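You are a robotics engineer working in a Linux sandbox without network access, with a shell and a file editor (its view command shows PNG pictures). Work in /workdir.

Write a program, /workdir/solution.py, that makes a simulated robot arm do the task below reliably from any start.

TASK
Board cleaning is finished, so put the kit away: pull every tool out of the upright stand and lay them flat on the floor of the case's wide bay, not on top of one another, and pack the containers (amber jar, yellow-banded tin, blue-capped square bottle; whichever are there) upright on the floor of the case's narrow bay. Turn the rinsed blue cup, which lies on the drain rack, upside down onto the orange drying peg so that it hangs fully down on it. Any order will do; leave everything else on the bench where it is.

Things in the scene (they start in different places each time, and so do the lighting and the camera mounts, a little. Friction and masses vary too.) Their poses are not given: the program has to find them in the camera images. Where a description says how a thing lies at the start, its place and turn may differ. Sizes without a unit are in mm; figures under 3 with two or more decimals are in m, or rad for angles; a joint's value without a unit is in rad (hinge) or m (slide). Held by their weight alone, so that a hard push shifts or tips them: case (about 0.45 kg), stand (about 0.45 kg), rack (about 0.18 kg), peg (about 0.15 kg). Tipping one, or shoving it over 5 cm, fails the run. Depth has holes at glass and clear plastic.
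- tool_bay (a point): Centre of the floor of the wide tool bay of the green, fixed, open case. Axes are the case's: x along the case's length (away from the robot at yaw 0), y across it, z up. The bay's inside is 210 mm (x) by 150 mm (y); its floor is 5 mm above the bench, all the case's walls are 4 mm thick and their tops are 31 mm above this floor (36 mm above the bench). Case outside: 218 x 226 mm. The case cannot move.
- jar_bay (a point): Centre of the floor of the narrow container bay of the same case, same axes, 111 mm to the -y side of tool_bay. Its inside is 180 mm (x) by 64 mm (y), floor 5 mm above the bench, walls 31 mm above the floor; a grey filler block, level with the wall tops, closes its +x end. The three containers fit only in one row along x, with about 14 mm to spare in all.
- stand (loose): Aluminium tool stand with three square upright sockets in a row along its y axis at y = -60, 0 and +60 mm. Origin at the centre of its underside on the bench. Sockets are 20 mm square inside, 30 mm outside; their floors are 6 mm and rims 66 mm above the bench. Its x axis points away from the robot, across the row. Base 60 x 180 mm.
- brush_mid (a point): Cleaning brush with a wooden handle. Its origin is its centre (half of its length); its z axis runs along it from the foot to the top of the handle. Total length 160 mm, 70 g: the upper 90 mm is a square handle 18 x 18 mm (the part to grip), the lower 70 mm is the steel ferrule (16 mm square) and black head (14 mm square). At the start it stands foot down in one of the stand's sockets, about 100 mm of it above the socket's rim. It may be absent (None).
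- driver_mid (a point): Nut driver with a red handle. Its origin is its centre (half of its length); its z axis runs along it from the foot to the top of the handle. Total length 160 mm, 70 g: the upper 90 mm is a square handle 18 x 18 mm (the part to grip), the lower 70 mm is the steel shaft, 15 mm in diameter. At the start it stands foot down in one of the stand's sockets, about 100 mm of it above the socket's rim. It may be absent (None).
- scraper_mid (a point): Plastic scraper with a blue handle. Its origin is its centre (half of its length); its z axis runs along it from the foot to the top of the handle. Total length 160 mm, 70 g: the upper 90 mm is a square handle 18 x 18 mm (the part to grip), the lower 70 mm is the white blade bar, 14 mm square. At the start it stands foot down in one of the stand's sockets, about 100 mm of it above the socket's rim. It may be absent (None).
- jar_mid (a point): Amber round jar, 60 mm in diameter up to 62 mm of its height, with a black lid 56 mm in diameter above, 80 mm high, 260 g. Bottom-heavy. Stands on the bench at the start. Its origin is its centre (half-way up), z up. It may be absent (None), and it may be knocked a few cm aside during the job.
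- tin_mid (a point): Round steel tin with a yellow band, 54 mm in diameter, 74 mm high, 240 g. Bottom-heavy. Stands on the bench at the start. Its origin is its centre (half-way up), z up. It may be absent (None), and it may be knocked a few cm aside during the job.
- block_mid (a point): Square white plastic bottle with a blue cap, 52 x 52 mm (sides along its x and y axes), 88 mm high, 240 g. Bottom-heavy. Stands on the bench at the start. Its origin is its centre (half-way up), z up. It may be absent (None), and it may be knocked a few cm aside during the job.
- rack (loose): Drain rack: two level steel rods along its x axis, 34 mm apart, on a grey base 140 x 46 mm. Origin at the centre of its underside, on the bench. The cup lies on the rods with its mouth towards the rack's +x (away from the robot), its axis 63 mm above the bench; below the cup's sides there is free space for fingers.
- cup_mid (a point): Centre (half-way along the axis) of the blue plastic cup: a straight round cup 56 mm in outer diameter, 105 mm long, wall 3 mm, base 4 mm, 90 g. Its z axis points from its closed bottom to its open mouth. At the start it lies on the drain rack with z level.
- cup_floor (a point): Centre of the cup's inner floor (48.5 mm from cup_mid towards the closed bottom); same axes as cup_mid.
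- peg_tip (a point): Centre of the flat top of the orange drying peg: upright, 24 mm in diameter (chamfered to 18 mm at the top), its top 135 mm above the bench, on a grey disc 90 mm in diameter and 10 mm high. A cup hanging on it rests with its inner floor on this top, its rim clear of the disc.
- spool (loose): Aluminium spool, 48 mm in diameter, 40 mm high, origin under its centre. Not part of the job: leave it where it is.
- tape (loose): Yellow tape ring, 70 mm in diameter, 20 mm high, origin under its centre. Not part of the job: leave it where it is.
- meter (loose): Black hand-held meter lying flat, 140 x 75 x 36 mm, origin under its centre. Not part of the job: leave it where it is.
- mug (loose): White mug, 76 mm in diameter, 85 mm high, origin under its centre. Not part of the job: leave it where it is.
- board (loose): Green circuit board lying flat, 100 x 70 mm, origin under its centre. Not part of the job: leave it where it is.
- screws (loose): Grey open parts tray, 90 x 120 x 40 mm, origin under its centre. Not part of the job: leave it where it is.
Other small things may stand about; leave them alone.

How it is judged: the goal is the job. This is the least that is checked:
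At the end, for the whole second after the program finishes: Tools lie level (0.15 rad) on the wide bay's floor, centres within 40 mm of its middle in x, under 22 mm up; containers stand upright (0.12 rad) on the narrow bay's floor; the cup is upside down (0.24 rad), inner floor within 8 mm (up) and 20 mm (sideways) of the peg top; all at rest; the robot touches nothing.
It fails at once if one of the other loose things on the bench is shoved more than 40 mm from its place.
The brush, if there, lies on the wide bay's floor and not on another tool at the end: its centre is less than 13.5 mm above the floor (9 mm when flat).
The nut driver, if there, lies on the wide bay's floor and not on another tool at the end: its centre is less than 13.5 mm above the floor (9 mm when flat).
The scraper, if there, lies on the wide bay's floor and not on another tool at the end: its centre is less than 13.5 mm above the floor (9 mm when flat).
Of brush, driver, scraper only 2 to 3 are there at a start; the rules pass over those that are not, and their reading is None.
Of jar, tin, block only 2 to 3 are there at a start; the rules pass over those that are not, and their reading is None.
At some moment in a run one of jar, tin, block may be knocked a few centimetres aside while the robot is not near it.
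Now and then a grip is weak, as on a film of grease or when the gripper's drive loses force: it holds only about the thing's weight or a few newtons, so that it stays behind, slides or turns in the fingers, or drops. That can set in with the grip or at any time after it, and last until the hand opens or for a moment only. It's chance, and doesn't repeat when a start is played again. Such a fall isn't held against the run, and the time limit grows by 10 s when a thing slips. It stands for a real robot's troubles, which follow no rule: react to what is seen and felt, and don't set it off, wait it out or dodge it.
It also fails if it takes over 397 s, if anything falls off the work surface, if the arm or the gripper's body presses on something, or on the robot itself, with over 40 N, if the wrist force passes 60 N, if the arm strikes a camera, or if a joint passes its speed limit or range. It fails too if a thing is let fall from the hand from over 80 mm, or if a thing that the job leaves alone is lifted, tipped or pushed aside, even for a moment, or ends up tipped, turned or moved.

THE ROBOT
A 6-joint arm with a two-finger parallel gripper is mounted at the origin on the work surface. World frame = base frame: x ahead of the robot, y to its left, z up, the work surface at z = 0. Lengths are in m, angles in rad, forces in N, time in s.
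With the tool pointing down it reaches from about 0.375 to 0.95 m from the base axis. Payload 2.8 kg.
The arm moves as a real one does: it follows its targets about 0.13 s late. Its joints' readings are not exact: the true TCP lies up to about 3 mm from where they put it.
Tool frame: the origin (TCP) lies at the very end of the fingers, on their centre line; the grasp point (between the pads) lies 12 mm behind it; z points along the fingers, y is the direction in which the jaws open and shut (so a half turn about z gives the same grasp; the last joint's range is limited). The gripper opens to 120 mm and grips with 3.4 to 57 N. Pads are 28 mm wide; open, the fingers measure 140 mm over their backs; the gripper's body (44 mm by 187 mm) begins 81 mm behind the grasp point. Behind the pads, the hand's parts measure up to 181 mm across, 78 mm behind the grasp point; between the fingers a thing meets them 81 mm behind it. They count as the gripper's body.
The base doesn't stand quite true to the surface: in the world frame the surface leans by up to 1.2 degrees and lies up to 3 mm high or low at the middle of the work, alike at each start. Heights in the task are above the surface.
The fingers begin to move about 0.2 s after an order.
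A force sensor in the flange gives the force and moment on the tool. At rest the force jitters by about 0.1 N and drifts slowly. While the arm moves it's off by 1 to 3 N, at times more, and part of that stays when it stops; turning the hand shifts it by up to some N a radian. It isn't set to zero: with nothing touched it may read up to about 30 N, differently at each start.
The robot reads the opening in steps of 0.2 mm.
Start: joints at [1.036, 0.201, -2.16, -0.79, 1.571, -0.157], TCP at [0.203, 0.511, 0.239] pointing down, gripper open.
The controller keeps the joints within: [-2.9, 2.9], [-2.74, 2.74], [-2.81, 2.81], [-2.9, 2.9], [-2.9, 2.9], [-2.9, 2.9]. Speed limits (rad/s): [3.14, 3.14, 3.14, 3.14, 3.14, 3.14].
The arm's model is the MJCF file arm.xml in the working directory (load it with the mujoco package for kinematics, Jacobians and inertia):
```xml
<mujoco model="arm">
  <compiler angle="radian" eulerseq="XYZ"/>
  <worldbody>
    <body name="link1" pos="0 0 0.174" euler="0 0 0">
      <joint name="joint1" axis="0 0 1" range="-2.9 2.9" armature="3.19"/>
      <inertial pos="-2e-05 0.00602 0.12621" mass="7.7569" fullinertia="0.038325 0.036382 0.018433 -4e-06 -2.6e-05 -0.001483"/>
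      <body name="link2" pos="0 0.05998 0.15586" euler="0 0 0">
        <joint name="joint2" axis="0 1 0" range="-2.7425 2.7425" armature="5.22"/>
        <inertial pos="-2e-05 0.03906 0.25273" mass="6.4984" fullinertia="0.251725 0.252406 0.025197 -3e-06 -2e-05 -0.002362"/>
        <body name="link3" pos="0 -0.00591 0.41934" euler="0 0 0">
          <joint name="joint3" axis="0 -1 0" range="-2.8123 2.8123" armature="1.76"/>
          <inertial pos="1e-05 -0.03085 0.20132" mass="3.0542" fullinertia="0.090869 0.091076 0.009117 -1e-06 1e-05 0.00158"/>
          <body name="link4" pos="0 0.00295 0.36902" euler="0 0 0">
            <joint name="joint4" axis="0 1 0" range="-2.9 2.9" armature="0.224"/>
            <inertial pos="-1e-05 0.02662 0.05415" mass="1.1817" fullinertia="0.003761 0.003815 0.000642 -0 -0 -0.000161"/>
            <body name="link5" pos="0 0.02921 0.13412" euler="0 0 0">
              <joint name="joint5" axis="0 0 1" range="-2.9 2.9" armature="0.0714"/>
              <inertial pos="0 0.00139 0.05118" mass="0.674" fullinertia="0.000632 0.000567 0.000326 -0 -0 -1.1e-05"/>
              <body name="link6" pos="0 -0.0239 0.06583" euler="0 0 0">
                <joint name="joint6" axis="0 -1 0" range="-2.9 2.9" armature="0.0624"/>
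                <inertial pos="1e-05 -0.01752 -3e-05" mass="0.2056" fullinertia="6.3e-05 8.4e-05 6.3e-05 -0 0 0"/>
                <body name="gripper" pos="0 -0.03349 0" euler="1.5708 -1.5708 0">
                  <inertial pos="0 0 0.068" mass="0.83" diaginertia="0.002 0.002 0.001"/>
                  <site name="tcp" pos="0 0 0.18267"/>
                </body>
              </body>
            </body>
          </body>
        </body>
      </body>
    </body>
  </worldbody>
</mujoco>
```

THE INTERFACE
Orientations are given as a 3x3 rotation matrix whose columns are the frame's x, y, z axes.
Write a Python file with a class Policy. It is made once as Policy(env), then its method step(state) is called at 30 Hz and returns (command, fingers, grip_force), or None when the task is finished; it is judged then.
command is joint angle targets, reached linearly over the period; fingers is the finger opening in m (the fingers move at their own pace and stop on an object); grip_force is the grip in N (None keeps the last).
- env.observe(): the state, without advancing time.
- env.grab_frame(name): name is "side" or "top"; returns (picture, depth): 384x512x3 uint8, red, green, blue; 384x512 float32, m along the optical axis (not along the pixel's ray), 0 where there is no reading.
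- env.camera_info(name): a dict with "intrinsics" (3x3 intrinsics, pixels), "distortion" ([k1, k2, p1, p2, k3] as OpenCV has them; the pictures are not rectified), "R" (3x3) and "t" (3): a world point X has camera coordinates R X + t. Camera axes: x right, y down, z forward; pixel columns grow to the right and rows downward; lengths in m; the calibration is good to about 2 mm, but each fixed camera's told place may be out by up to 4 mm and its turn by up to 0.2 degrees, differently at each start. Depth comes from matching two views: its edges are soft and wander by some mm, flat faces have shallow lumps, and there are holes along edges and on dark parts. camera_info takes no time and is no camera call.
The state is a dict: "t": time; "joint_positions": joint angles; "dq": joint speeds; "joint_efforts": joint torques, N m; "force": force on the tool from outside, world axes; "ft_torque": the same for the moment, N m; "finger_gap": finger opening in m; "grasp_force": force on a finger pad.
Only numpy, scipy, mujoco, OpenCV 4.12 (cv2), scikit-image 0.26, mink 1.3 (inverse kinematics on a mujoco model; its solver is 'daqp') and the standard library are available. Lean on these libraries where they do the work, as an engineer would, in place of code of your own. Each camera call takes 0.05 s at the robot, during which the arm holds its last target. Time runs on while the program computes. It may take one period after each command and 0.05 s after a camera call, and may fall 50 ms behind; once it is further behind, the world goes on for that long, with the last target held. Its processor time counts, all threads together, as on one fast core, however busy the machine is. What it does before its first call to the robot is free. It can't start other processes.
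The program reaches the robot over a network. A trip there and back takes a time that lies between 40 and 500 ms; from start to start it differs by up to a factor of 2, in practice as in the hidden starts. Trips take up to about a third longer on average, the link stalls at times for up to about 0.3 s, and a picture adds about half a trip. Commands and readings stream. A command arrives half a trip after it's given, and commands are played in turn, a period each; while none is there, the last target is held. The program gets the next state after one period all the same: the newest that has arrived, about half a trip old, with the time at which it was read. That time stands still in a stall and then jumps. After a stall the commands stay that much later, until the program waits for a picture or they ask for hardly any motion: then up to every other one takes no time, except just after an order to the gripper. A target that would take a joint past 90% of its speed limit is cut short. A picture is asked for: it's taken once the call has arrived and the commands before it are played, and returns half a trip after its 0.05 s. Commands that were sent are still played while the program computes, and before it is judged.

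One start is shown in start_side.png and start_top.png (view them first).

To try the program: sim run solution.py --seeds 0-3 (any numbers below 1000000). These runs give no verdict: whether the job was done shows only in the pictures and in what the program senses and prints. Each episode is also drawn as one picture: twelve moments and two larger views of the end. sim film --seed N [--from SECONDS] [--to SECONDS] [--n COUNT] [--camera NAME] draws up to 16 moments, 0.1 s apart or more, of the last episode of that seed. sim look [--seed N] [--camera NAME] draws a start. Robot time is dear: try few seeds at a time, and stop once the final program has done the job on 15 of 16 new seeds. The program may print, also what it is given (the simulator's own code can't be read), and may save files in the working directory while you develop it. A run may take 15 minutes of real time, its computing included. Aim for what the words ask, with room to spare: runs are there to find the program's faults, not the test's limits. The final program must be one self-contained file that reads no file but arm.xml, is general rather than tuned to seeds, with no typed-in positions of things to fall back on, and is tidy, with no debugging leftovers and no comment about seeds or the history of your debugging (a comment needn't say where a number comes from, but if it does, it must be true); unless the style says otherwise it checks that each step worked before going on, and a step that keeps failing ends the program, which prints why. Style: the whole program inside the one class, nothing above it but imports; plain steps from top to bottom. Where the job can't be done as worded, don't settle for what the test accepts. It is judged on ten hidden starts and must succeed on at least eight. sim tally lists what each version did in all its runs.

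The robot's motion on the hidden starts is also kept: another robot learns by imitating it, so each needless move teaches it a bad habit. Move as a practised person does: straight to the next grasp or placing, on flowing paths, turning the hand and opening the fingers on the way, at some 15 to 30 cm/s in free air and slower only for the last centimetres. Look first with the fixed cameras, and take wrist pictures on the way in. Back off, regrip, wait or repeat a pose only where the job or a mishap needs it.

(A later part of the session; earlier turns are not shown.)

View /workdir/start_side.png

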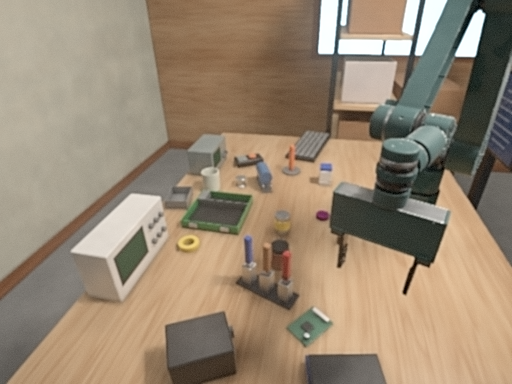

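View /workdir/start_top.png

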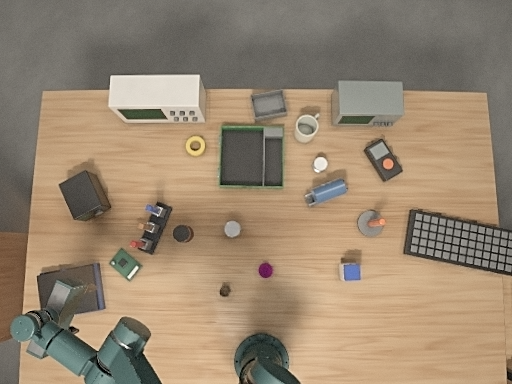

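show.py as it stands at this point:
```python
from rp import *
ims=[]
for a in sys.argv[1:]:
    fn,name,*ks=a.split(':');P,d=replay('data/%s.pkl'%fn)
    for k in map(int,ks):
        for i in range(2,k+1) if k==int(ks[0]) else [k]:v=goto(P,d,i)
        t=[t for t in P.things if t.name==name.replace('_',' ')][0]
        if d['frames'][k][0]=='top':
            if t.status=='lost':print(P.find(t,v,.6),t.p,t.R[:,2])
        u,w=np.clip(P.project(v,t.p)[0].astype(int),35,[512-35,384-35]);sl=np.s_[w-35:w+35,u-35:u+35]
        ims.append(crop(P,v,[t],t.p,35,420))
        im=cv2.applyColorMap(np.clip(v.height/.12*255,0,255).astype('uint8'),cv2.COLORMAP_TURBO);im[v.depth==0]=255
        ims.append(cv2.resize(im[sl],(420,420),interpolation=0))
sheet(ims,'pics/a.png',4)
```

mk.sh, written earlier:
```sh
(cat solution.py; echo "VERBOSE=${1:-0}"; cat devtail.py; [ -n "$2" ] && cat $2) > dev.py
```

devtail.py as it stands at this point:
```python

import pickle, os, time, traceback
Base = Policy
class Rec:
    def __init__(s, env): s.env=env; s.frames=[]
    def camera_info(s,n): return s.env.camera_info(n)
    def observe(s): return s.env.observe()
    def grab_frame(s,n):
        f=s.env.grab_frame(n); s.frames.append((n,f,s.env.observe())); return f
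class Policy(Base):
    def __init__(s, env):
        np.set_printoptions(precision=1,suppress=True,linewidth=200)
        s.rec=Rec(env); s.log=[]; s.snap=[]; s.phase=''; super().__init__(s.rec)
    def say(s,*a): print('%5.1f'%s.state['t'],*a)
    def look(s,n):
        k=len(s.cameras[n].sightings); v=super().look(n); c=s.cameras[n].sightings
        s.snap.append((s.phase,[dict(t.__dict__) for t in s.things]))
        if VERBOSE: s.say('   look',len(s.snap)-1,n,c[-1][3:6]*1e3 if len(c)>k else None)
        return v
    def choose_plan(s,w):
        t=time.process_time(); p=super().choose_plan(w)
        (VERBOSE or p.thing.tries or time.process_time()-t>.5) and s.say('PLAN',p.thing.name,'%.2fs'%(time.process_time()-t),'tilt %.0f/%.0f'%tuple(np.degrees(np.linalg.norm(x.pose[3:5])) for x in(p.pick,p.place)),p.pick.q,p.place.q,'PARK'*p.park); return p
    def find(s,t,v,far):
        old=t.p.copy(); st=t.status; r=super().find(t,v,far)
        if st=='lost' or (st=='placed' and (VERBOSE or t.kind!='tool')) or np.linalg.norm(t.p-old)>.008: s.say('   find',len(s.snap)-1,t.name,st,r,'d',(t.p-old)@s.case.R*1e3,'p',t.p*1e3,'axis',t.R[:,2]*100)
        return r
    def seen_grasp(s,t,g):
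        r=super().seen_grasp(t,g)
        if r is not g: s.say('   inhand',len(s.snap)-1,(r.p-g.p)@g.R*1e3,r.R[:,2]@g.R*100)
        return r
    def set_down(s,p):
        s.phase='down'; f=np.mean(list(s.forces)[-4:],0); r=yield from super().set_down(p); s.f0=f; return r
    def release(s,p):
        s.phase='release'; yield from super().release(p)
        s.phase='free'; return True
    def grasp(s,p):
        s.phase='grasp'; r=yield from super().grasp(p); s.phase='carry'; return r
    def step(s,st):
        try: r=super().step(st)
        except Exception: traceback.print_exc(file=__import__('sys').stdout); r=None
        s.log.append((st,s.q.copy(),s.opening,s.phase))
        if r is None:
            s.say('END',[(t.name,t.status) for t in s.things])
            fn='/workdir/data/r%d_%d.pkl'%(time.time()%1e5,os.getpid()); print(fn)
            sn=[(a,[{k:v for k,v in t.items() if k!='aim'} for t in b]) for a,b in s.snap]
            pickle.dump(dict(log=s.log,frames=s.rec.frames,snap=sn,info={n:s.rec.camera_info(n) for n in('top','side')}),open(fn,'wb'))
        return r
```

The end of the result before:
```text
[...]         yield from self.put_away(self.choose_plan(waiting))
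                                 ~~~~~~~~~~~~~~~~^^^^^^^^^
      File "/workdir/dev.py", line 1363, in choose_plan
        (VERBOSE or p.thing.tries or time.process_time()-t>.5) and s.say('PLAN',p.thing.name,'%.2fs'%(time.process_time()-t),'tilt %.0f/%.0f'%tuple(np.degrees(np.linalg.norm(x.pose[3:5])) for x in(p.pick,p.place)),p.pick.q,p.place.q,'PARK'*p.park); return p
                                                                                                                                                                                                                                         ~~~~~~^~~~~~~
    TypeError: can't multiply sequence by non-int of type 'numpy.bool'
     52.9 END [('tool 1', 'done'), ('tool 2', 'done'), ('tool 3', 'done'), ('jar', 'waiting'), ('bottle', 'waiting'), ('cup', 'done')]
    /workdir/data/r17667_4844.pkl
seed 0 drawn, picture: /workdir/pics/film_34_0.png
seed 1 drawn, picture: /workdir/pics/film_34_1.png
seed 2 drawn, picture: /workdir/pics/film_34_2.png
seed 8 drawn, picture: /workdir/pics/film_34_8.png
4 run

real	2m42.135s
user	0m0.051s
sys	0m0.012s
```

```bash
cd /workdir; export OMP_NUM_THREADS=1; sed -i "s/'PARK'\*p.park/'PARK'*bool(p.park)/" devtail.py; python show.py r17680_4838:bottle:18:21 r17626_4837:bottle:15 r17667_4844:bottle:18
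```

View /workdir/pics/a.png

```text
True [ 0.6497 -0.1889  0.049 ] [0. 0. 1.]
True [ 0.657  -0.1714  0.0498] [-0.1021 -0.7766  0.6217]
True [0.6313 0.0127 0.0537] [ 0.0482 -0.6449  0.7628]
True [ 0.6315 -0.1084  0.031 ] [-0.993  -0.1177  0.    ]
```

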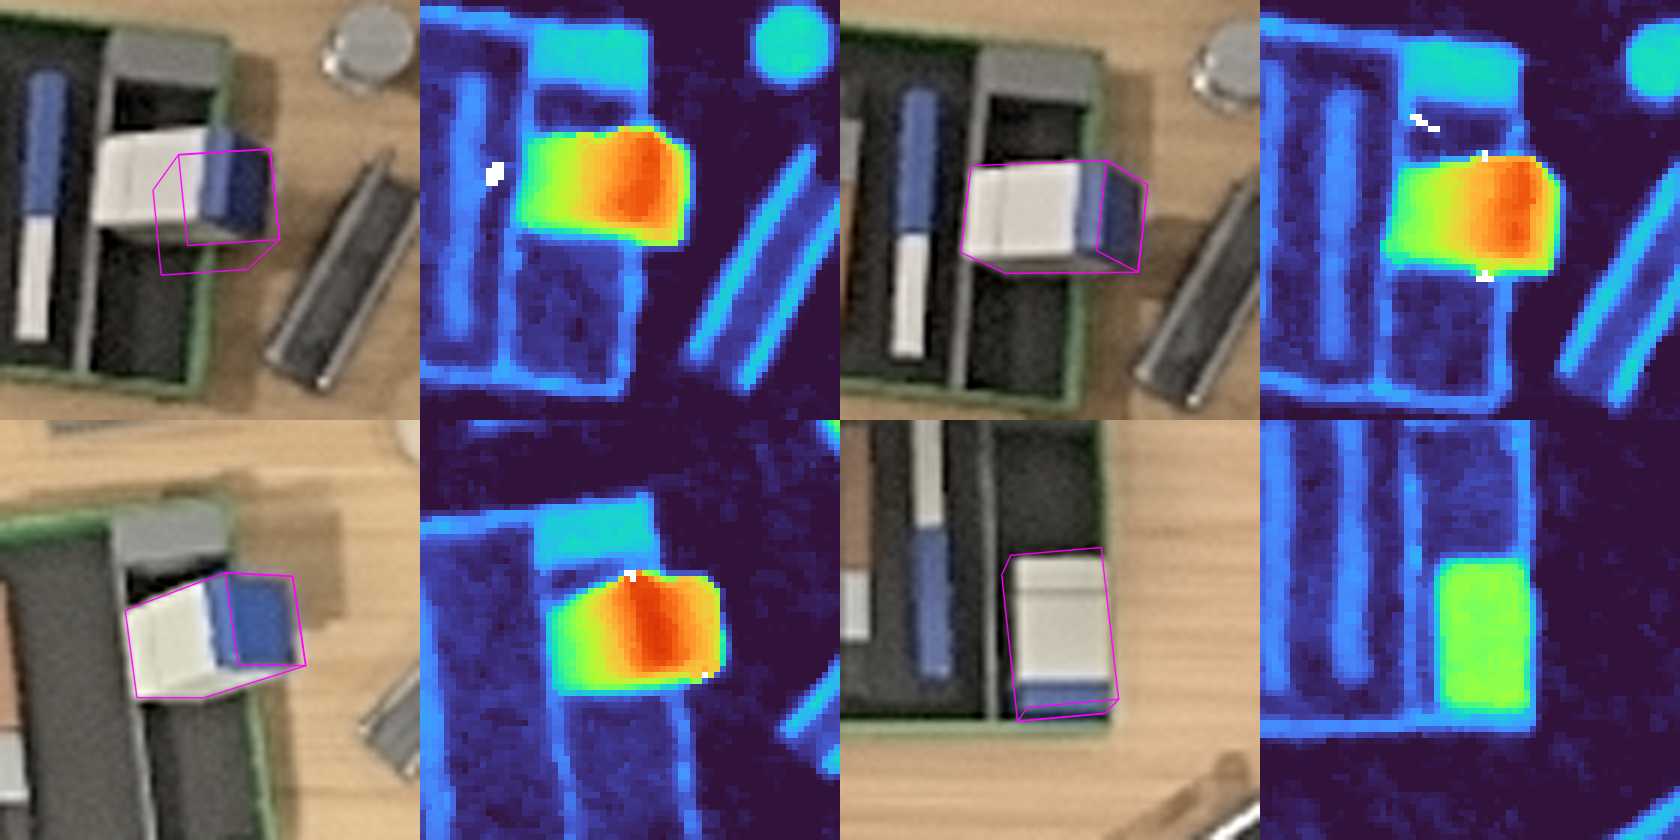

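```bash
cd /workdir && wc -l solution.py && sed -n 1,470p solution.py
```

```bash
cd /workdir && sed -n 470,900p solution.py
```

```bash
cd /workdir && sed -n 900,1400p solution.py
```

```bash
cd /workdir && cat ed.py mk.sh devtail.py f1.py f3.py off.py rp.py; ls; sim tally
```

```text
1340 solution.py
import itertools
from collections import deque
from types import SimpleNamespace as Record

import cv2
import mink
import mujoco
import numpy as np
from scipy import ndimage
from scipy.interpolate import BPoly, PchipInterpolator
from scipy.optimize import least_squares
from scipy.spatial import cKDTree
from scipy.spatial.transform import Rotation


class Policy:
    """Puts the kit away: the tools first, then the cup, then the containers.

    Places are in the bench frame: the top camera's world, levelled on the bench.
    A solid is a box or a cylinder: centre p, axes R, half sizes.
    A hand pose is (x, y, z, tilt about x, tilt about y, yaw); all angles zero is fingers down.
    """

    class Stuck(Exception):
        """The job cannot go on; the text says why."""

    PERIOD = 1 / 30
    UP = np.array([0.0, 0.0, 1.0])
    DOWN = np.diag([1.0, -1.0, -1.0])
    SPEED, ACCEL, JOINT_SPEED = 0.28, 0.7, 1.7
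    TURN_LEVER = 0.2                    # a radian of turn counts as this much path
    TRIES = 6
    GRIP = {"tool": 25.0, "cup": 18.0, "container": 16.0}

    FLOOR, WALL_TOP = 0.005, 0.036
    BAY_Y, BAY_X = -0.111, (-0.105, 0.075)      # the narrow bay, from the wide bay's centre
    PEG_TOP, CUP_HANGS_AT = 0.135, 0.0865
    TOOL = (0.009, 0.009, 0.080)
    CUP = (0.028, 0.028, 0.0525)
    CONTAINERS = {"jar": (0.030, 0.030, 0.040), "tin": (0.027, 0.027, 0.037),
                  "bottle": (0.026, 0.026, 0.044)}
    HAND_BODY, HAND_PLATE = (0.022, 0.0925, 0.0415), (0.020, 0.0875, 0)     # as the cameras see them
    HAND_BODY_BACK = 0.1435             # from the TCP to the centre of the gripper's body
    BLUR = 0.0008                       # a thin bright wall looks this much wider on each side
    SENSOR_BACK = 0.21                  # from the TCP to the point that moments refer to

    # Weights on red, green and blue that make a thing brighter than what is behind it.
    ON_WOOD, BRIGHT, DARK = (-1, 0, 1), (0.3, 0.55, 0.15), (-0.3, -0.55, -0.15)

    def __init__(self, env):
        self.model = mujoco.MjModel.from_xml_path("arm.xml")
        self.arm = mink.Configuration(self.model)
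        self.tcp_task = mink.FrameTask("tcp", "site", 1.0, 0.3, lm_damping=1e-3)
        self.link_ids, self.link_balls = self.make_link_balls()
        self.env = env
        self.cameras = {name: self.make_camera(name) for name in ("top", "side")}
        self.state = env.observe()
        self.q = np.array(self.state["joint_positions"])
        self.opening, self.grip = 0.12, None
        self.forces = deque(maxlen=12)
        self.things, self.fixtures = [], []
        self.rise = 0.0                 # how far the hand must rise before it may move sideways
        self.lost_at = self.q           # the joints when the grip was last checked
        self.script = self.job()

    def step(self, state):
        self.state = state
        self.forces.append(np.r_[state["force"], state["ft_torque"]])
        try:
            next(self.script)
        except StopIteration:
            return None
        except self.Stuck as why:
            print(f"Stopped: {why}")
            return None
        return self.q, self.opening, self.grip

    # ------------------------------------------------------------------ the job

    def job(self):
        self.survey()
        while not all(thing.status == "done" for thing in self.things):
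            lost, waiting, placed = (self.having(status) for status in ("lost", "waiting", "placed"))
            if lost:
                yield from self.search(lost[0])
            elif waiting:
                yield from self.put_away(self.choose_plan(waiting))
            else:
                yield from self.inspect(placed[0])
        print("Everything is put away.")

    def having(self, *statuses, kind=None):
        return [t for t in self.things if t.status in statuses and kind in (None, t.kind)]

    def note(self, thing, what):
        print(f"{self.state['t']:.1f} s, {thing.name}: {what}")

    def mishap(self, thing, what):
        self.note(thing, what)
        thing.status = "lost"
        return False

    def put_away(self, plan):
        thing = plan.thing
        thing.tries += 1
        if thing.tries > self.TRIES:
            raise self.Stuck(f"the {thing.name} is not in its place after {self.TRIES} tries")
        for stage in (self.reach, self.grasp, self.carry, self.set_down, self.release):
            if not (yield from stage(plan)):
                return

    def reach(self, plan):
        """Brings the open fingers round the thing, with a last look on the way where one is due."""
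        thing, path = plan.thing, plan.path
        if plan.last_look:
            if not (yield from self.follow(path, plan.opening)):
                return self.mishap(thing, "bumped into something on the way to it")
            yield from self.wait(3)
            view = self.look(plan.last_look)
            if plan.last_look == "side" and self.was_knocked(thing, view):
                return self.mishap(thing, "has been knocked aside")
            path = self.straight(plan.pick.pose, 0.15)
        arrived = yield from self.follow(path, plan.opening)
        self.rise = self.rise_to_clear(thing)
        return arrived or self.mishap(thing, "the fingers met something")

    def grasp(self, plan):
        """Closes the fingers, looks round meanwhile, and checks the grip."""
        thing = plan.thing
        thing.status = "held"
        packed = self.having("placed", "done", kind="container")
        for attempt in range(3):
            self.opening, self.grip = 0.0, self.GRIP[thing.kind]
            yield from self.wait(4)
            if attempt == 0:
                self.review(self.look("top"))
            firm = 0
            for _ in range(45):
                yield
                firm += self.state["grasp_force"] > 2
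                if firm > 3 or not self.holds(thing):
                    break
            gap, force = self.state["finger_gap"], self.state["grasp_force"]
            if abs(gap - 2 * thing.half[1]) > 0.008:
                yield from self.open_fingers(plan.opening)
                return self.mishap(thing, f"is not between the fingers (gap {gap * 1000:.0f} mm)")
            if thing.kind == "container" and any(t.status in ("waiting", "lost") for t in packed):
                yield from self.open_fingers(plan.opening)
                thing.status = "waiting"
                return False
            if force > 0.75 * self.grip:
                break
            self.note(thing, f"weak grip ({force:.0f} N), gripping again")
            yield from self.open_fingers(gap + 0.01)
        else:
            return self.mishap(thing, "the grip stays weak")
        if self.floor_at(thing.p):          # it may have disturbed the tools in the case
            for tool in self.having("done", kind="tool"):
                tool.status = "placed"
        self.rise = plan.lift
        return True

    def carry(self, plan):
        """Takes the thing to just above its place and checks how it sits in the fingers."""
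        thing = plan.thing
        for _ in range(4):
            path = self.plan_carry(plan)
            if path is None:
                raise self.Stuck(f"there is no way to put the {thing.name} down")
            arrived = yield from self.follow(path, held=thing)
            if not self.still_held(plan):
                return False
            if not arrived:
                self.note(thing, "bumped into something while carried")
                self.rise = 0.03
                plan.park = plan.park or thing.kind == "container"
            if thing.kind != "container":
                yield from self.wait(3)
                grasp = self.seen_grasp(thing, plan.grasp)
                if not self.still_held(plan):
                    return False
                if grasp is not plan.grasp:
                    self.note(thing, "has shifted in the fingers")
                    expected = self.corners(thing)[:, 2].min()
                    plan.grasp, arrived = grasp, False
                    self.still_held(plan)
                    self.rise = max(self.rise, expected - self.corners(thing)[:, 2].min())
            if arrived:
                break
        return True

    def set_down(self, plan):
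        """Lowers the thing until it is down or meets something. A container that lands on a wall
        is moved off it, away from where the wrist's moment shows the contact to be."""
        thing, goal = plan.thing, plan.place.pose.copy()
        into_bay = thing.kind == "container" and not plan.park
        for _ in range(4):
            unloaded = np.mean(list(self.forces)[-4:], axis=0)
            arrived = yield from self.follow(self.straight(goal, 0.03 if into_bay else 0.09),
                                             held=thing, unloaded=unloaded)
            if not self.still_held(plan):
                return False
            if arrived:
                return True
            touched_at = self.hand_pose(self.state["joint_positions"])[2]
            yield from self.wait(14)
            push = np.mean(list(self.forces)[-3:], axis=0) - unloaded
            sunk_to = self.hand_pose(self.state["joint_positions"])[2]
            if not into_bay or touched_at - goal[2] < self.WALL_TOP - self.FLOOR - 0.008:
                yield from self.ease(np.r_[goal[:2], sunk_to, goal[3:]])
                return True
            self.note(thing, "has landed on the edge of the bay")
            yield from self.ease(np.r_[goal[:2], touched_at + 0.003, goal[3:]])
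            moment = push[3:] + np.cross((self.SENSOR_BACK + sunk_to - self.WALL_TOP) * self.UP, push[:3])
            contact = np.array([-moment[1], moment[0]])
            goal[:2] -= 0.003 * contact / np.linalg.norm(contact)
            goal[2] = max(sunk_to - self.WALL_TOP + self.FLOOR, self.WALL_TOP + 0.004)
            yield from self.ease(np.r_[goal[:2], touched_at + 0.003, goal[3:]])
            yield from self.wait(14)
        self.note(thing, "does not go in, so it is put aside for a new try")
        plan.park, self.rise = True, 0.03
        return (yield from self.carry(plan)) and (yield from self.set_down(plan))

    def release(self, plan):
        thing = plan.thing
        self.opening = 2 * thing.half[1] + 0.012
        self.rise = self.rise_to_clear(thing)
        thing.status = "lost" if plan.park else "placed"
        yield from self.wait(5)
        self.review(self.look("top"))
        return True

    def inspect(self, thing):
        """Takes the hand off what it has put away, and checks it."""
        yield from self.step_aside(thing.p, thing.half[2] + 0.03)
        self.review(self.look("top"))
        if thing.status == "placed":
            thing.status = "lost"

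    def search(self, thing):
        """Moves the arm out of the top camera's way, and finds the thing once it lies still."""
        radii = [0.12, 0.2, 0.3]
        for _ in range(12):
            yield from self.step_aside(thing.p, radii[0])
            view = self.look("top")
            self.review(view)
            before = thing.p.copy()
            if not self.find(thing, view, 0.6):
                radii.pop(0)
                if not radii:
                    raise self.Stuck(f"the {thing.name} is nowhere to be seen")
                continue
            may_roll = thing.round and thing.R[2, 2] == 0
            if self.in_sight(thing, view) and not (may_roll and np.linalg.norm(thing.p - before) > 0.005):
                break
        if thing.kind == "cup":
            self.find_mouth(thing, [view, self.look("side")])
            self.follow_peg(view)
        self.judge(thing)

    def review(self, view):
        """Follows knocked containers and checks what has been put away, as far as the view shows."""
        self.follow_case(view)
        for thing in self.having("waiting", "done", kind="container") + self.having("placed"):
            if not self.in_sight(thing, view):
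                continue
            if not self.find(thing, view, 0.12):
                self.mishap(thing, "is not where it was")
                continue
            if thing.kind == "cup":
                self.find_mouth(thing, [view])
            self.judge(thing)

    def judge(self, thing):
        """Marks a thing that has just been seen as done or as waiting."""
        was_down = thing.status in ("placed", "done")
        thing.status = "done" if self.in_place(thing) else "waiting"
        while self.having("waiting", "held", "lost", kind="container") and self.bay_room()[1] < -0.004:
            min(self.having("placed", "done", kind="container"), key=self.bay_x).status = "waiting"
        if was_down and thing.status == "waiting":
            self.note(thing, "is not well placed")

    def in_place(self, thing):
        x, y, z = (thing.p - self.case.p) @ self.case.R
        upness = thing.R[2, 2]
        if thing.kind == "tool":
            sideways = abs(thing.R[:, 2] @ self.case.R[:, 1]) * thing.half[2]
            to_come = [t for t in self.having("waiting", "held", "lost", kind="tool") if t is not thing]
            return (abs(x) < 0.033 and abs(y) + sideways < 0.076 and z < self.FLOOR + 0.011 and abs(upness) < 0.08
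                    and len(self.free_lanes(self.having("placed", "done", kind="tool") + [thing])) >= len(to_come))
        if thing.kind == "cup":
            return (np.linalg.norm((thing.p - self.peg.p)[:2]) < 0.02 and upness < -0.98
                    and -0.012 < z - self.CUP_HANGS_AT < 0.005)
        return (abs(y - self.BAY_Y) < 0.012 and self.BAY_X[0] < x < self.BAY_X[1]
                and upness > 0.993 and z - thing.half[2] < self.FLOOR + 0.008)

    # ------------------------------------------------------------------ moving

    def wait(self, steps):
        for _ in range(steps):
            yield

    def holds(self, thing):
        return self.state["finger_gap"] > thing.half[1]

    def open_fingers(self, opening):
        self.opening = opening
        yield from self.wait(14)

    def rise_to_clear(self, thing):
        return max(0.0, self.top_of(thing) + 0.02 - self.hand_pose(self.q)[2])

    def still_held(self, plan):
        """Notes where the hand has taken the thing, or about where it has lost it."""
        thing, held = plan.thing, self.holds(plan.thing)
        p, R = self.frame(self.hand_pose(self.q if held else self.lost_at))
        thing.p, thing.R = p + R @ plan.grasp.p, R @ plan.grasp.R
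        if not held:
            self.rise = 0.03
        return held or self.mishap(thing, "has slipped out of the fingers")

    def follow(self, path, opening=None, held=None, unloaded=None):
        """Plays a path. Returns False if a lost grip or a contact has cut it short. A contact is a
        push beyond the unloaded reading if one is given, or else any sudden change of force."""
        self.rise = 0.0
        for i, q in enumerate(path.joints):
            self.q = q
            if opening is not None and i >= path.clear_from:
                self.opening = opening
            yield
            self.lost_at = np.array(self.state["joint_positions"])
            if held is not None and not self.holds(held):
                ticks = np.arange(len(path.joints))
                braking = np.minimum(i + np.cumsum(np.linspace(0.9, 0.0, 10)), ticks[-1])
                for self.q in PchipInterpolator(ticks, path.joints)(braking):
                    yield
                return False
            if unloaded is not None:
                push = self.forces[-1] - unloaded
                if push[2] > 7 or np.linalg.norm(push[:3]) > 18:
                    return False
            elif np.linalg.norm((self.forces[-1] - self.forces[0])[:3]) > 14:
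                self.q, self.rise = np.array(self.state["joint_positions"]), 0.03
                yield from self.wait(28)
                return False
        return True

    def ease(self, pose):
        """A short slow move out of a contact."""
        for self.q in self.straight(pose, 0.04).joints:
            yield

    def step_aside(self, spot, radius):
        """Takes the hand to the nearest place where the arm does not hide a spot from above."""
        here = self.hand_pose(self.q)
        eye = self.cameras["top"].eye
        sight = (spot - eye) / np.linalg.norm(spot - eye)

        def hides(q):
            balls = self.robot_balls(q, self.opening)
            along = (balls[:, :3] - eye) @ sight
            apart = np.linalg.norm(balls[:, :3] - eye - np.outer(along, sight), axis=1)
            return np.any(apart - balls[:, 3] < radius * along / np.linalg.norm(spot - eye))

        if not hides(self.q) and self.rise == 0:
            yield from self.wait(4)
            return
        world = self.obstacles()
        height = max(here[2] + self.rise + 0.02, 0.14)
        for distance in (0.04, 0.08, 0.13, 0.18, 0.25, 0.35, 0.5):
            for bearing in np.radians([90, -90, 135, -135, 180, 45, -45]) + np.arctan2(here[1], here[0]):
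                pose = np.r_[here[:2] + distance * np.array([np.cos(bearing), np.sin(bearing)]),
                             height, here[3:]]
                if distance > 0.2:
                    pose[3:] = 0, 0, here[5] + np.arctan2(pose[1], pose[0]) - np.arctan2(here[1], here[0])
                q = self.solve(pose)
                if q is None or hides(q):
                    continue
                path = self.route(self.q, self.rise, pose, np.zeros(3), self.opening, world)
                if path is not None:
                    yield from self.follow(path)
                    yield from self.wait(4)
                    return

    # ------------------------------------------------------------------ choosing grasps and places

    def choose_plan(self, waiting):
        """Takes the nearest thing whose turn it is and that can be reached. What lies wrongly in
        the case comes first. The jar has the least room, so it waits until the camera has seen the
        hand over the bay with another container."""
        here = self.hand_pose(self.q)[:3]
        bay_empty = not self.having("placed", "done", kind="container")

        def rank(thing):
            in_case = self.floor_at(thing.p) > 0
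            return (not in_case, -self.bay_x(thing) * in_case, ["tool", "cup", "container"].index(thing.kind),
                    thing.tries == 0, thing.name == "jar" and bay_empty, np.linalg.norm(thing.p - here))

        for last_resort in (False, True):
            for thing, spare in itertools.product(sorted(waiting, key=rank), (0.032, 0.014)):
                upness = thing.R[2, 2]
                must_turn = {"tool": False, "cup": upness > 0.7, "container": upness < 0.993}[thing.kind]
                for any_way in (False, True) if must_turn else (last_resort,):
                    plan = self.plan(thing, 2 * thing.half[1] + spare, must_turn or last_resort, any_way)
                    if plan is not None:
                        return plan
        raise self.Stuck("there is no free grasp for the " + ", ".join(t.name for t in waiting))

    def plan(self, thing, opening, park, any_way):
        """Finds the grasp and the placing that take the least joint motion and touch nothing.
        To park a thing is to put it on a free spot of the bench for a better grasp."""
        world, others = self.obstacles(), self.obstacles(without=thing)
        targets = self.parking(thing, any_way) if park else self.targets(thing)
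        options = []
        for grasp in self.grasps(thing, any_way):
            if options and grasp.cost > options[0][1].cost + 1.1:
                break
            closes = [pose for pose in self.turns_of(thing) if self.hand_room(pose, grasp, 2 * thing.half[1], others) > 0]
            picks = self.stations(closes, grasp, opening, world)
            places = picks and self.stations(targets, grasp, 2 * thing.half[1] + 0.012, others)
            for pick, place in itertools.product(picks, places):
                cost = self.effort(self.q, pick.q) + self.effort(pick.q, place.q) + pick.cost + place.cost + grasp.cost
                options.append((cost, grasp, pick, place))

        # The first grasp waits for the camera to check the hand; a container may have been knocked.
        last_look = ("top" if not any(t.tries for t in self.things) else
                     "side" if thing.kind == "container" and thing.tries == 0 else None)
        lift = 0.11 if thing.kind == "tool" and thing.R[2, 2] > 0.7 else 0.04
        paths = {}
        for _, grasp, pick, place in sorted(options, key=lambda option: option[0])[:16]:
            if id(pick) not in paths:
                back = -self.frame(pick.pose)[1][:, 2]
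                short, lead_in = (0.055, 0.002) if last_look else (0.0, 0.045)
                paths[id(pick)] = self.route(self.q, self.rise, pick.pose + np.r_[short * back, 0, 0, 0],
                                             lead_in * back, opening, world)
            plan = Record(thing=thing, grasp=grasp, pick=pick, place=place, path=paths[id(pick)],
                          opening=opening, lift=lift, park=park, last_look=last_look)
            if plan.path and self.carry_route(plan, pick.q, lift, place, others):
                return plan
        return None

    def plan_carry(self, plan):
        """Plans the carry with what is known now. If the thing sits badly in the fingers it may be
        let go a little higher, be parked, or at worst be put on the bench just as it is held."""
        thing, others = plan.thing, self.obstacles(without=plan.thing)

        def choices():
            if not plan.park:
                for higher in (0.0, 0.005, 0.012):
                    yield [(p + higher * self.UP, R) for p, R in self.targets(thing)]
                plan.park = True
            yield self.parking(thing, False)
            yield self.parking(thing, True)
            R = self.frame(self.hand_pose(self.q))[1] @ plan.grasp.R
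            height = self.top_of(self.Solid(np.zeros(3), R, thing.half, thing.round))
            for higher in (0.001, 0.012, 0.03):
                yield [(np.r_[self.free_spot(thing), height + higher], R)]

        for targets in choices():
            places = self.stations(targets, plan.grasp, 2 * thing.half[1] + 0.012, others)
            for plan.place in sorted(places, key=lambda s: self.effort(self.q, s.q) + s.cost)[:6]:
                path = self.carry_route(plan, self.q, self.rise, plan.place, others)
                if path is not None:
                    return path
        return None

    def carry_route(self, plan, q, rise, place, world):
        """The path to where the slow setting down begins."""
        thing = plan.thing
        above, lead_in = 0.045, 0.01 * self.UP
```

```text
        above, lead_in = 0.045, 0.01 * self.UP
        if thing.kind == "cup" and not plan.park:
            above = 2 * thing.half[2] + 0.012
        elif thing.kind == "container" and not plan.park:       # slants in towards its neighbour
            above = self.WALL_TOP - self.FLOOR + 0.006
            lead_in = 0.065 * self.UP - (0.012 + 2 * max(0, 0.004 - self.bay_room()[1])) * self.case.R[:, 0]
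        cargo = self.surface(thing.half, thing.round, 0.012) @ plan.grasp.R.T + plan.grasp.p
        goal = place.pose + np.r_[0, 0, above, 0, 0, 0]
        return self.route(q, rise, goal, lead_in, 2 * thing.half[1], world, cargo)

    def grasps(self, thing, any_way):
        """Ways to hold the thing, the best first, each as its pose in the hand; the jaws shut along
        its y axis. A way is the angle between the fingers and the thing's axis, the place on that
        axis, and how far the fingertips reach past it."""
        upness = thing.R[2, 2]
        if thing.kind == "tool":
            ways = ([(slant, 0.005) for slant in (115, 125, 135)] if upness > 0.7 else
                    [(90, along) for along in (0, 0.03, -0.03, 0.055, -0.055)] + [(120, 0), (60, 0)])
            if any_way:
                ways = itertools.product((90, 60, 120, 45, 135), (0, 0.035, -0.035, 0.065, -0.065))
            # The pads' corners are to stay 3 mm above the underside of the lying tool.
            ways = [(slant, along, (0.006 - 0.014 * abs(np.cos(np.radians(slant)))) / np.sin(np.radians(slant)))
                    for slant, along in ways]
        elif any_way:
            ways = [(slant, along * thing.half[2], depth) for depth in (0.012, 0.002, -0.008)
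                    for along in (0, -0.6, 0.6) for slant in (90, 120, 60, 145, 35, 180)]
        elif thing.kind == "cup":
            slants = (135, 120) if upness > 0.7 else (0, 30) if upness < -0.7 else (57, 69, 45, 78)
            ways = [(slant, along, 0.012) for along in (-0.006, -0.025, 0.02, -0.04, 0.036) for slant in slants]
        else:
            ways = [(180, 0.02, 0.012)] if upness > 0.7 else [(slant, 0.012, 0.012) for slant in (135, 120, 150)]
        for order, (slant, along, depth) in enumerate(ways):
            for sign in (1, -1) if slant % 180 else (1,):
                R = Rotation.from_euler("y", sign * slant, degrees=True).as_matrix()
                yield Record(p=-along * R[:, 2] - depth * self.UP, R=R, cost=0.35 * order)

    def turns_of(self, thing):
        """The thing's pose in each of the turns about its axis in which it can be gripped."""
        axis = thing.R[:, 2]
        if abs(axis[2]) < 0.7 and thing.round:
            return self.spins(thing.p, self.axes(axis, np.cross(axis, self.UP)), 2)
        return self.spins(thing.p, thing.R, 18 if thing.round else 4)

    def targets(self, thing):
        """The poses in which the thing is put away."""
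        along, across = self.case.R[:, 0], self.case.R[:, 1]
        if thing.kind == "tool":
            lanes = self.free_lanes([t for t in self.having("placed", "done", "waiting") if t is not thing])
            return [pose for p in lanes for way in (1, -1) for pose in self.spins(p, self.axes(way * along, across), 2)]
        if thing.kind == "cup":
            return self.spins(np.r_[self.peg.p[:2], self.CUP_HANGS_AT + 0.001], self.DOWN, 12)
        # Containers go in from the far end. They can nudge each other but not the end walls,
        # so the walls get the larger share of the spare length.
        end, spare = self.bay_room()
        to_come = len(self.having("waiting", "held", "lost", kind="container"))
        gap = spare / (to_come + 2) if end < self.BAY_X[1] else 2 * spare / (to_come + 3)
        x = end - min(gap, spare - 0.003) - thing.half[0]
        return self.spins(self.case.p + self.case.R @ [x, self.BAY_Y, self.FLOOR + thing.half[2]], self.case.R, 2)

    def free_lanes(self, things):
        """The centres of those of the wide bay's three lanes that the things leave free."""
        lanes = [self.case.p + self.case.R @ [0, y, self.FLOOR + 0.0095] for y in (-0.042, 0, 0.042)]
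        length = np.outer(np.linspace(-0.08, 0.08, 9), self.case.R[:, 0])
        return [p for p in lanes if all(self.distance(t, p + length).min() > 0.023 for t in things)]

    def bay_x(self, thing):
        return (thing.p - self.case.p) @ self.case.R[:, 0]

    def bay_room(self):
        """Where the narrow bay's free stretch ends, and by how much it exceeds what is to come."""
        end = min([self.BAY_X[1]] + [self.bay_x(t) - t.half[0] for t in self.having("placed", "done", kind="container")])
        needed = sum(2 * t.half[0] for t in self.having("waiting", "held", "lost", kind="container"))
        return end, end - self.BAY_X[0] - needed

    def parking(self, thing, lying):
        """Poses on a free spot of the bench. A container stands, unless it is to be left lying."""
        spot = self.free_spot(thing)
        if thing.kind == "container" and not lying:
            return self.spins(np.r_[spot, thing.half[2] + 0.001], np.eye(3), 8)
        return [pose for _, R in self.spins(spot, np.eye(3), 8)
                for pose in self.spins(np.r_[spot, thing.half[0] + 0.001], self.axes(R[:, 0], R[:, 1]), 2)]

    def free_spot(self, thing):
        """The nearest roomy spot on the bench within easy reach."""
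        x, y = np.meshgrid(np.arange(0.3, 0.7, 0.02), np.arange(-0.4, 0.4, 0.02))
        spots = np.c_[x.ravel(), y.ravel(), np.full(x.size, 0.02)]
        spots = spots[abs(np.linalg.norm(spots, axis=1) - 0.56) < 0.12]
        room = self.clearance(np.c_[spots, np.zeros(len(spots))], self.obstacles(without=thing), 0.09)
        return spots[np.argmax(room - 0.1 * np.linalg.norm(spots - thing.p, axis=1)), :2]

    def hand_room(self, thing_pose, grasp, opening, world):
        """How clear the hand is when it holds a thing so; negative if the fingers do not point down."""
        R = thing_pose[1] @ grasp.R.T
        if R[2, 2] > -0.15:
            return -1.0
        balls = self.hand_balls(opening)
        balls[:, :3] = (balls[:, :3] - grasp.p) @ R.T + thing_pose[0]
        return min(self.clearance(balls, world).min(), (balls[:, 2] - balls[:, 3]).min())

    def stations(self, thing_poses, grasp, opening, world):
        """The hand poses, free and within reach, that hold a thing at the given poses."""
        found = []
        for p, R in thing_poses:
            room = self.hand_room((p, R), grasp, opening, world)
            if room < 0.002:
                continue
            pose = self.pose_of(p - R @ grasp.R.T @ grasp.p, R @ grasp.R.T)
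            q = self.solve(pose)
            if q is not None and self.arm_is_free(q[None], world):
                awkward = max(0, 0.6 - np.sin(q[4])) + max(0, q[2] + 0.8) + max(0, abs(q[5]) - 2.4)
                found.append(Record(pose=pose, q=q, cost=150 * max(0, 0.012 - room) + 3 * awkward))
        return found

    @staticmethod
    def effort(a, b):
        return np.linalg.norm((a - b) * [1.5, 1.5, 1.2, 0.8, 0.6, 0.6])

    # ------------------------------------------------------------------ paths

    def route(self, q, rise, goal, lead_in, opening, world, cargo=None):
        """One flowing path: straight up by rise, over the lowest free arch, then straight in to
        the goal from goal + lead_in. Cargo is the held thing, as points in the hand's frame."""
        start = self.hand_pose(q)
        hand = self.hand_balls(opening)
        load = hand if cargo is None else np.vstack([hand, np.c_[cargo, np.zeros(len(cargo))]])
        down = self.line(goal + np.r_[lead_in, 0, 0, 0], goal)
        if self.room_along(down[::2], hand, world).min() < 0.001:
            return None
        for arch in self.free_arches(start, rise, down[0], lead_in, load, world):
            up = self.line(start, arch[0])[:-1]
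            poses = np.vstack([up, arch, down[1:]])
            joints = self.track(poses, q)
            if joints is None:
                return None
            if self.arm_is_free(joints[len(up) + 3::3], world):
                return self.timed(poses, joints, self.SPEED, len(up), rise > 0, lead_in.any())
        return None

    def free_arches(self, start, rise, end, lead_in, load, world):
        """Arches on which the hand and its load touch nothing: the roomy ones first, from low to high."""
        chord = np.linspace(start, end, 20)[:, :2]
        radius = np.linalg.norm(chord, axis=1)
        too_near = max(0.0, min(0.42, radius[0], radius[-1]) - radius.min())
        round_base = 2 * too_near * np.r_[chord[radius.argmin()] / radius.min(), 0]
        tight = []
        for extra in (0.0, 0.03, 0.06, 0.1, 0.15, 0.22):
            a, b = start[:3] + (rise + extra / 4 * (rise > 0)) * self.UP, end[:3]
            bend = min(0.035, 0.3 * np.linalg.norm(b - a))
            a1 = a + (bend * self.UP if rise else 0.05 * (b - a))
            b1 = b + (bend * lead_in / np.linalg.norm(lead_in) if lead_in.any() else 0.05 * (a - b))
            bulge = extra * self.UP + round_base
            knots = [a, a1, a1 + 0.15 * (b1 - a1) + bulge, b1 + 0.15 * (a1 - b1) + bulge, b1, b]
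            length = np.linalg.norm(b - a) + extra + self.TURN_LEVER * np.linalg.norm(end[3:] - start[3:])
            u = np.linspace(0, 1, 12 + int(length / 0.016))
            arch = np.c_[BPoly(np.array(knots)[:, None], [0, 1])(u),
                         start[3:] + np.outer(u * u * (3 - 2 * u), end[3:] - start[3:])]
            room = self.room_along(arch, load, world)
            # Near its ends an arch need not be much clearer than the ends themselves are.
            ends = np.minimum(room[0] + 0.06 * u, room[-1] + 0.06 * (1 - u)) - 0.003
            if np.all(room >= np.minimum(0.018, ends)):
                yield arch
            elif np.all(room >= np.minimum(0.006, ends)):
                tight.append(arch)
        yield from tight

    def straight(self, goal, speed):
        poses = self.line(self.hand_pose(self.q), goal, at_least=6)
        joints = self.track(poses, self.q)
        if joints is None:
            raise self.Stuck("a straight move leaves the arm's reach")
        return self.timed(poses, joints, speed, 0, False, True)

    @staticmethod
    def line(a, b, at_least=1):
        return np.linspace(a, b, max(at_least, 1 + int(np.ceil(np.linalg.norm((b - a)[:3]) / 0.005 - 0.01))))

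    def timed(self, poses, joints, speed, clear_from, gentle_start, gentle_end):
        """Times a path within the limits on speed and acceleration, slower near a contact."""
        steps = np.diff(poses * [1, 1, 1, *[self.TURN_LEVER] * 3], axis=0)
        ds = np.linalg.norm(steps, axis=1) + 1e-6
        s = np.r_[0, np.cumsum(ds)]
        curvature = np.linalg.norm(np.diff(steps / ds[:, None], axis=0), axis=1) / ds[1:]
        joint_cap = self.JOINT_SPEED * ds / (abs(np.diff(joints, axis=0)).max(axis=1) + 1e-9)
        v = np.r_[0, np.min([np.sqrt(1.5 * self.ACCEL / (curvature + 1e-6)), joint_cap[1:], joint_cap[:-1]], axis=0), 0]
        v = np.minimum(v, speed)
        if gentle_start:
            v = np.minimum(v, 0.06 + 2.0 * s)
        if gentle_end:
            v = np.minimum(v, 0.025 + 2.5 * (s[-1] - s))
        for i in range(1, len(v)):
            v[i] = min(v[i], np.sqrt(v[i - 1] ** 2 + 2 * self.ACCEL * ds[i - 1]))
        for i in range(len(v) - 2, -1, -1):
            v[i] = min(v[i], np.sqrt(v[i + 1] ** 2 + 2 * self.ACCEL * ds[i]))
        t = np.r_[0, np.cumsum(2 * ds / (v[1:] + v[:-1]))]
        ticks = np.clip(np.arange(-1, t[-1] / self.PERIOD + 3) * self.PERIOD, 0, t[-1])
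        smooth = ndimage.uniform_filter1d(PchipInterpolator(t, joints)(ticks), 3, axis=0, mode="nearest")
        return Record(joints=smooth, clear_from=int(t[clear_from] / self.PERIOD))

    # ------------------------------------------------------------------ the arm and what it may touch

    def frame(self, pose):
        turn = Rotation.from_rotvec([pose[3], pose[4], 0]) * Rotation.from_rotvec([0, 0, pose[5]])
        return pose[:3], turn.as_matrix() @ self.DOWN

    def frames(self, poses):
        turn = (Rotation.from_rotvec(poses[:, 3:] * [1, 1, 0]) * Rotation.from_rotvec(poses[:, 3:] * [0, 0, 1]))
        return poses[:, :3], turn.as_matrix() @ self.DOWN

    def pose_of(self, p, R, near_yaw=None):
        """The yaw is wound so that the last joint is near the middle of its range."""
        tilt = np.cross(-self.UP, R[:, 2])
        tilt /= np.sinc(np.arccos(np.clip(-R[2, 2], -1, 1)) / np.pi)
        x = Rotation.from_rotvec(-tilt).apply(R[:, 0])
        middle = np.arctan2(p[1], p[0]) if near_yaw is None else near_yaw
        return np.r_[p, tilt[:2], middle + (np.arctan2(x[1], x[0]) - middle + np.pi) % (2 * np.pi) - np.pi]

    def tcp_frame(self, q):
        """The hand's frame by the joint readings alone."""
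        self.arm.update(q)
        top = self.cameras["top"]
        return (top.level @ (self.arm.data.site_xpos[0] - top.origin),
                top.level @ self.arm.data.site_xmat[0].reshape(3, 3))

    def hand_pose(self, q):
        p, R = self.tcp_frame(q)
        return self.pose_of(p + self.offset("top", p), R, near_yaw=q[0] - q[5])

    def aim_at(self, p, R):
        top = self.cameras["top"]
        p = top.level.T @ (p - self.offset("top", p)) + top.origin
        self.tcp_task.set_target(mink.SE3.from_rotation_and_translation(mink.SO3.from_matrix(top.level.T @ R), p))

    def converge(self, tolerance):
        """Inverse kinematics from the model's present joints; None if out of reach or range."""
        for _ in range(14):
            dq = mink.solve_ik(self.arm, [self.tcp_task], 1.0, "daqp", 1e-6, limits=[])
            size = abs(dq).max()
            self.arm.integrate_inplace(dq * min(1.0, 0.5 / (size + 1e-9)), 1.0)
            if size < tolerance:
                q = self.arm.q.copy()
                usable = np.all(abs(q) < self.model.jnt_range[:, 1] - 0.04) and q[2] < -0.3 and np.sin(q[4]) > 0.2
                return q if usable else None
        return None

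    def solve(self, pose):
        bearing = np.arctan2(pose[1], pose[0])
        self.arm.update(np.array([bearing, 0.3, -1.9, -0.63, np.pi / 2, bearing - pose[5]]))
        self.aim_at(*self.frame(pose))
        return self.converge(0.03)

    def track(self, poses, q):
        self.arm.update(q)
        joints = []
        for p, R in zip(*self.frames(poses)):
            self.aim_at(p, R)
            joints.append(self.converge(0.01))
            if joints[-1] is None:
                return None
        return np.array(joints)

    def make_link_balls(self):
        """Balls (x, y, z, radius) that cover the links, sized from depth pictures of the arm."""
        cover = {
            "link1": [(0, 0, z, 0.08) for z in (-0.12, -0.04, 0.04)] + [(0, 0, 0.155, 0.095)],
            "link2": [(0, 0.045, z, 0.06) for z in np.linspace(0.07, 0.35, 6)] + [(0, 0.04, 0, 0.09), (0, 0.04, 0.42, 0.085)],
            "link3": [(0, -0.035, z, 0.042) for z in np.linspace(0.07, 0.32, 7)] + [(0, -0.04, 0, 0.075)],
            "link4": [(0, y, 0, 0.052) for y in (-0.07, -0.02, 0.03)] + [(0, 0.029, z, 0.035) for z in (0.06, 0.095, 0.13)],
            "link5": [(0, 0, 0.03, 0.033), (0, 0.022, 0.066, 0.038), (0, -0.01, 0.066, 0.035), (0, -0.04, 0.066, 0.033)]}
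        ids = [self.model.body(name).id for name, balls in cover.items() for _ in balls]
        return np.array(ids), np.array([ball for balls in cover.values() for ball in balls], float)

    @staticmethod
    def hand_balls(opening):
        side = opening / 2 + 0.005
        fingers = itertools.product((-0.009, 0, 0.009), (-side, side), np.arange(-0.005, -0.09, -0.011), [0.005])
        core = itertools.product([0], np.linspace(-0.072, 0.072, 7), (-0.114, -0.14, -0.164), [0.022])
        edges = itertools.product((-0.018, 0.018), np.linspace(-0.09, 0.09, 11), (-0.094, -0.18), [0.004])
        corners = itertools.product((-0.018, 0.018), (-0.09, 0.09), (-0.115, -0.137, -0.159), [0.004])
        return np.array([*fingers, *core, *edges, *corners])

    def arm_balls(self, q):
        self.arm.update(q)
        data, top = self.arm.data, self.cameras["top"]
        centres = data.xpos[self.link_ids] + np.einsum(
            "nij,nj->ni", data.xmat[self.link_ids].reshape(-1, 3, 3), self.link_balls[:, :3])
        return np.c_[(centres - top.origin) @ top.level.T, self.link_balls[:, 3]]

    def robot_balls(self, q, opening):
        p, R = self.frame(self.hand_pose(q))
        hand = self.hand_balls(opening)
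        return np.vstack([self.arm_balls(q), np.c_[hand[:, :3] @ R.T + p, hand[:, 3]]])

    def arm_is_free(self, joints, world):
        """Whether the links keep clear of the bench, of the things on it and of each other."""
        balls = np.array([self.arm_balls(q) for q in joints])
        for outer, inner in ((self.link_ids >= 4, self.link_ids <= 2), (self.link_ids == 5, self.link_ids == 3)):
            a, b = balls[:, outer, None], balls[:, None, inner]
            if np.any(np.linalg.norm(a[..., :3] - b[..., :3], axis=3) < a[..., 3] + b[..., 3] + 0.008):
                return False
        moving = balls[:, self.link_ids >= 3].reshape(-1, 4)
        return (joints[:, 3].max() < 2.0 and (moving[:, 2] - moving[:, 3]).min() > 0.02
                and self.clearance(moving, world).min() > 0.012)

    def obstacles(self, without=None):
        solids = self.fixtures + [t for t in self.things if t is not without and t.status != "lost"]
        points = np.vstack([self.surface(s.half, s.round, 0.006) @ s.R.T + s.p for s in solids])
        return [self.clutter, cKDTree(points, balanced_tree=False)]

    @staticmethod
    def clearance(balls, world, most=0.02):
        room = np.full(len(balls), most)
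        for group in (balls[:, 3] <= 0.01, balls[:, 3] > 0.01):
            if group.any():
                for tree in world:
                    far, _ = tree.query(balls[group, :3], distance_upper_bound=most + balls[group, 3].max())
                    room[group] = np.minimum(room[group], far - balls[group, 3])
        return room

    def room_along(self, poses, balls, world):
        p, R = self.frames(poses)
        centres = np.einsum("nij,kj->nki", R, balls[:, :3]) + p[:, None]
        moved = np.c_[centres.reshape(-1, 3), np.tile(balls[:, 3], len(poses))]
        room = np.minimum(self.clearance(moved, world), moved[:, 2] - moved[:, 3])
        return room.reshape(len(poses), -1).min(axis=1)

    # ------------------------------------------------------------------ solids

    class Solid:
        def __init__(self, p, R, half, round=False, name=None, kind=None):
            self.p, self.R, self.half, self.round = np.array(p, float), R, np.array(half), round
            self.name, self.kind = name, kind
            self.status, self.tries = "waiting", 0      # or held, placed, done, lost

    @staticmethod
    def yawed(yaw):
        return Rotation.from_rotvec([0, 0, yaw]).as_matrix()

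    @staticmethod
    def axes(z, y):
        z = z / np.linalg.norm(z)
        x = np.cross(y, z)
        x /= np.linalg.norm(x)
        return np.c_[x, np.cross(z, x), z]

    def spins(self, p, R, count):
        return [(p, R @ self.yawed(2 * np.pi * i / count)) for i in range(count)]

    @staticmethod
    def surface(half, round, spacing):
        ticks = [np.linspace(-h, h, 2 + int(2 * h / spacing)) for h in half]
        grid = np.stack(np.meshgrid(*ticks), axis=-1).reshape(-1, 3)
        points = grid[np.isclose(abs(grid), half).any(axis=1)]
        if round:
            flat = points[:, :2]
            flat *= (abs(flat).max(axis=1) / (np.linalg.norm(flat, axis=1) + 1e-9))[:, None]
        return points

    @staticmethod
    def corners(solid):
        turns = np.linspace(0, 2 * np.pi, 28, endpoint=False)
        ring = np.c_[np.cos(turns), np.sin(turns)] if solid.round else [(1, 1), (-1, 1), (-1, -1), (1, -1)]
        return np.array([(x, y, z) for z in (1, -1) for x, y in ring]) * solid.half @ solid.R.T + solid.p

    def top_of(self, solid):
        return self.corners(solid)[:, 2].max()

    @staticmethod
    def distance(solid, points):
        """Signed distance from the solid's surface."""
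        local = (points - solid.p) @ solid.R
        if solid.round:
            over = np.c_[np.hypot(local[:, 0], local[:, 1]), abs(local[:, 2])] - solid.half[1:]
        else:
            over = abs(local) - solid.half
        return np.linalg.norm(np.maximum(over, 0), axis=1) + np.minimum(over.max(axis=1), 0)

    # ------------------------------------------------------------------ cameras

    def make_camera(self, name):
        info = self.env.camera_info(name)
        K, lens = np.array(info["intrinsics"]), np.array(info["distortion"])
        pixels = np.dstack(np.meshgrid(np.arange(512.0), np.arange(384.0))).reshape(-1, 1, 2)
        flat = cv2.undistortPoints(pixels, K, lens).reshape(384, 512, 2)
        R = np.array(info["R"])
        return Record(K=K, lens=lens, R=R, eye=-R.T @ info["t"], level=None, origin=None, sightings=np.zeros((0, 7)),
                      rays=(np.dstack([flat, np.ones((384, 512))]) @ R).astype(np.float32))

    def level_camera(self, camera, depth):
        """Fits the bench's plane and restates the camera's pose in the bench frame."""
        points = (camera.rays * depth[..., None] + camera.eye)[depth > 0][::5]
        points = points[(abs(points[:, 2]) < 0.025) & (abs(points[:, 0] - 0.55) < 0.3) & (abs(points[:, 1]) < 0.5)]
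        for band in (0.012, 0.006, 0.004, 0.004):
            rows = np.c_[points[:, :2], np.ones(len(points))]
            plane = np.linalg.lstsq(rows, points[:, 2], rcond=None)[0]
            points = points[abs(rows @ plane - points[:, 2]) < band]
        camera.level = self.axes(np.r_[-plane[:2], 1], [0, 1, 0]).T
        camera.origin = plane[2] * self.UP
        camera.R = camera.R @ camera.level.T
        camera.eye = camera.level @ (camera.eye - camera.origin)
        camera.rays = (camera.rays @ camera.level.T).astype(np.float32)

    def look(self, name):
        """Takes a picture. The hand in it ties the camera to the arm, and the cameras together."""
        camera = self.cameras[name]
        image, depth = self.env.grab_frame(name)
        self.state = self.env.observe()
        if camera.level is None:
            self.level_camera(camera, depth)
        depth = cv2.medianBlur(depth, 3)
        view = Record(camera=camera, image=image.astype(np.float32), depth=depth, eye=camera.eye,
                      points=camera.rays * depth[..., None] + camera.eye.astype(np.float32),
                      q=np.array(self.state["joint_positions"]))
        self.sight_hand(name, view)
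        p, _ = self.tcp_frame(view.q)
        shift = (self.offset("top", p) - self.offset(name, p)) * [1, 1, 0]
        view.eye = view.eye + shift
        view.points += shift.astype(np.float32)
        view.height = np.where(depth > 0, view.points[..., 2], 0)
        self.mark_robot(view)
        return view

    def offset(self, name, p):
        """Where the camera sees the hand, less where the joints put it; near sightings count most."""
        sightings = self.cameras[name].sightings
        if not len(sightings):
            return np.zeros(3)
        weights = sightings[:, 6] / (0.03 + ((sightings[:, :3] - p) ** 2).sum(axis=1)) ** 2
        return weights @ sightings[:, 3:6] / weights.sum()

    def add_sighting(self, name, p, offset, weight):
        camera = self.cameras[name]
```

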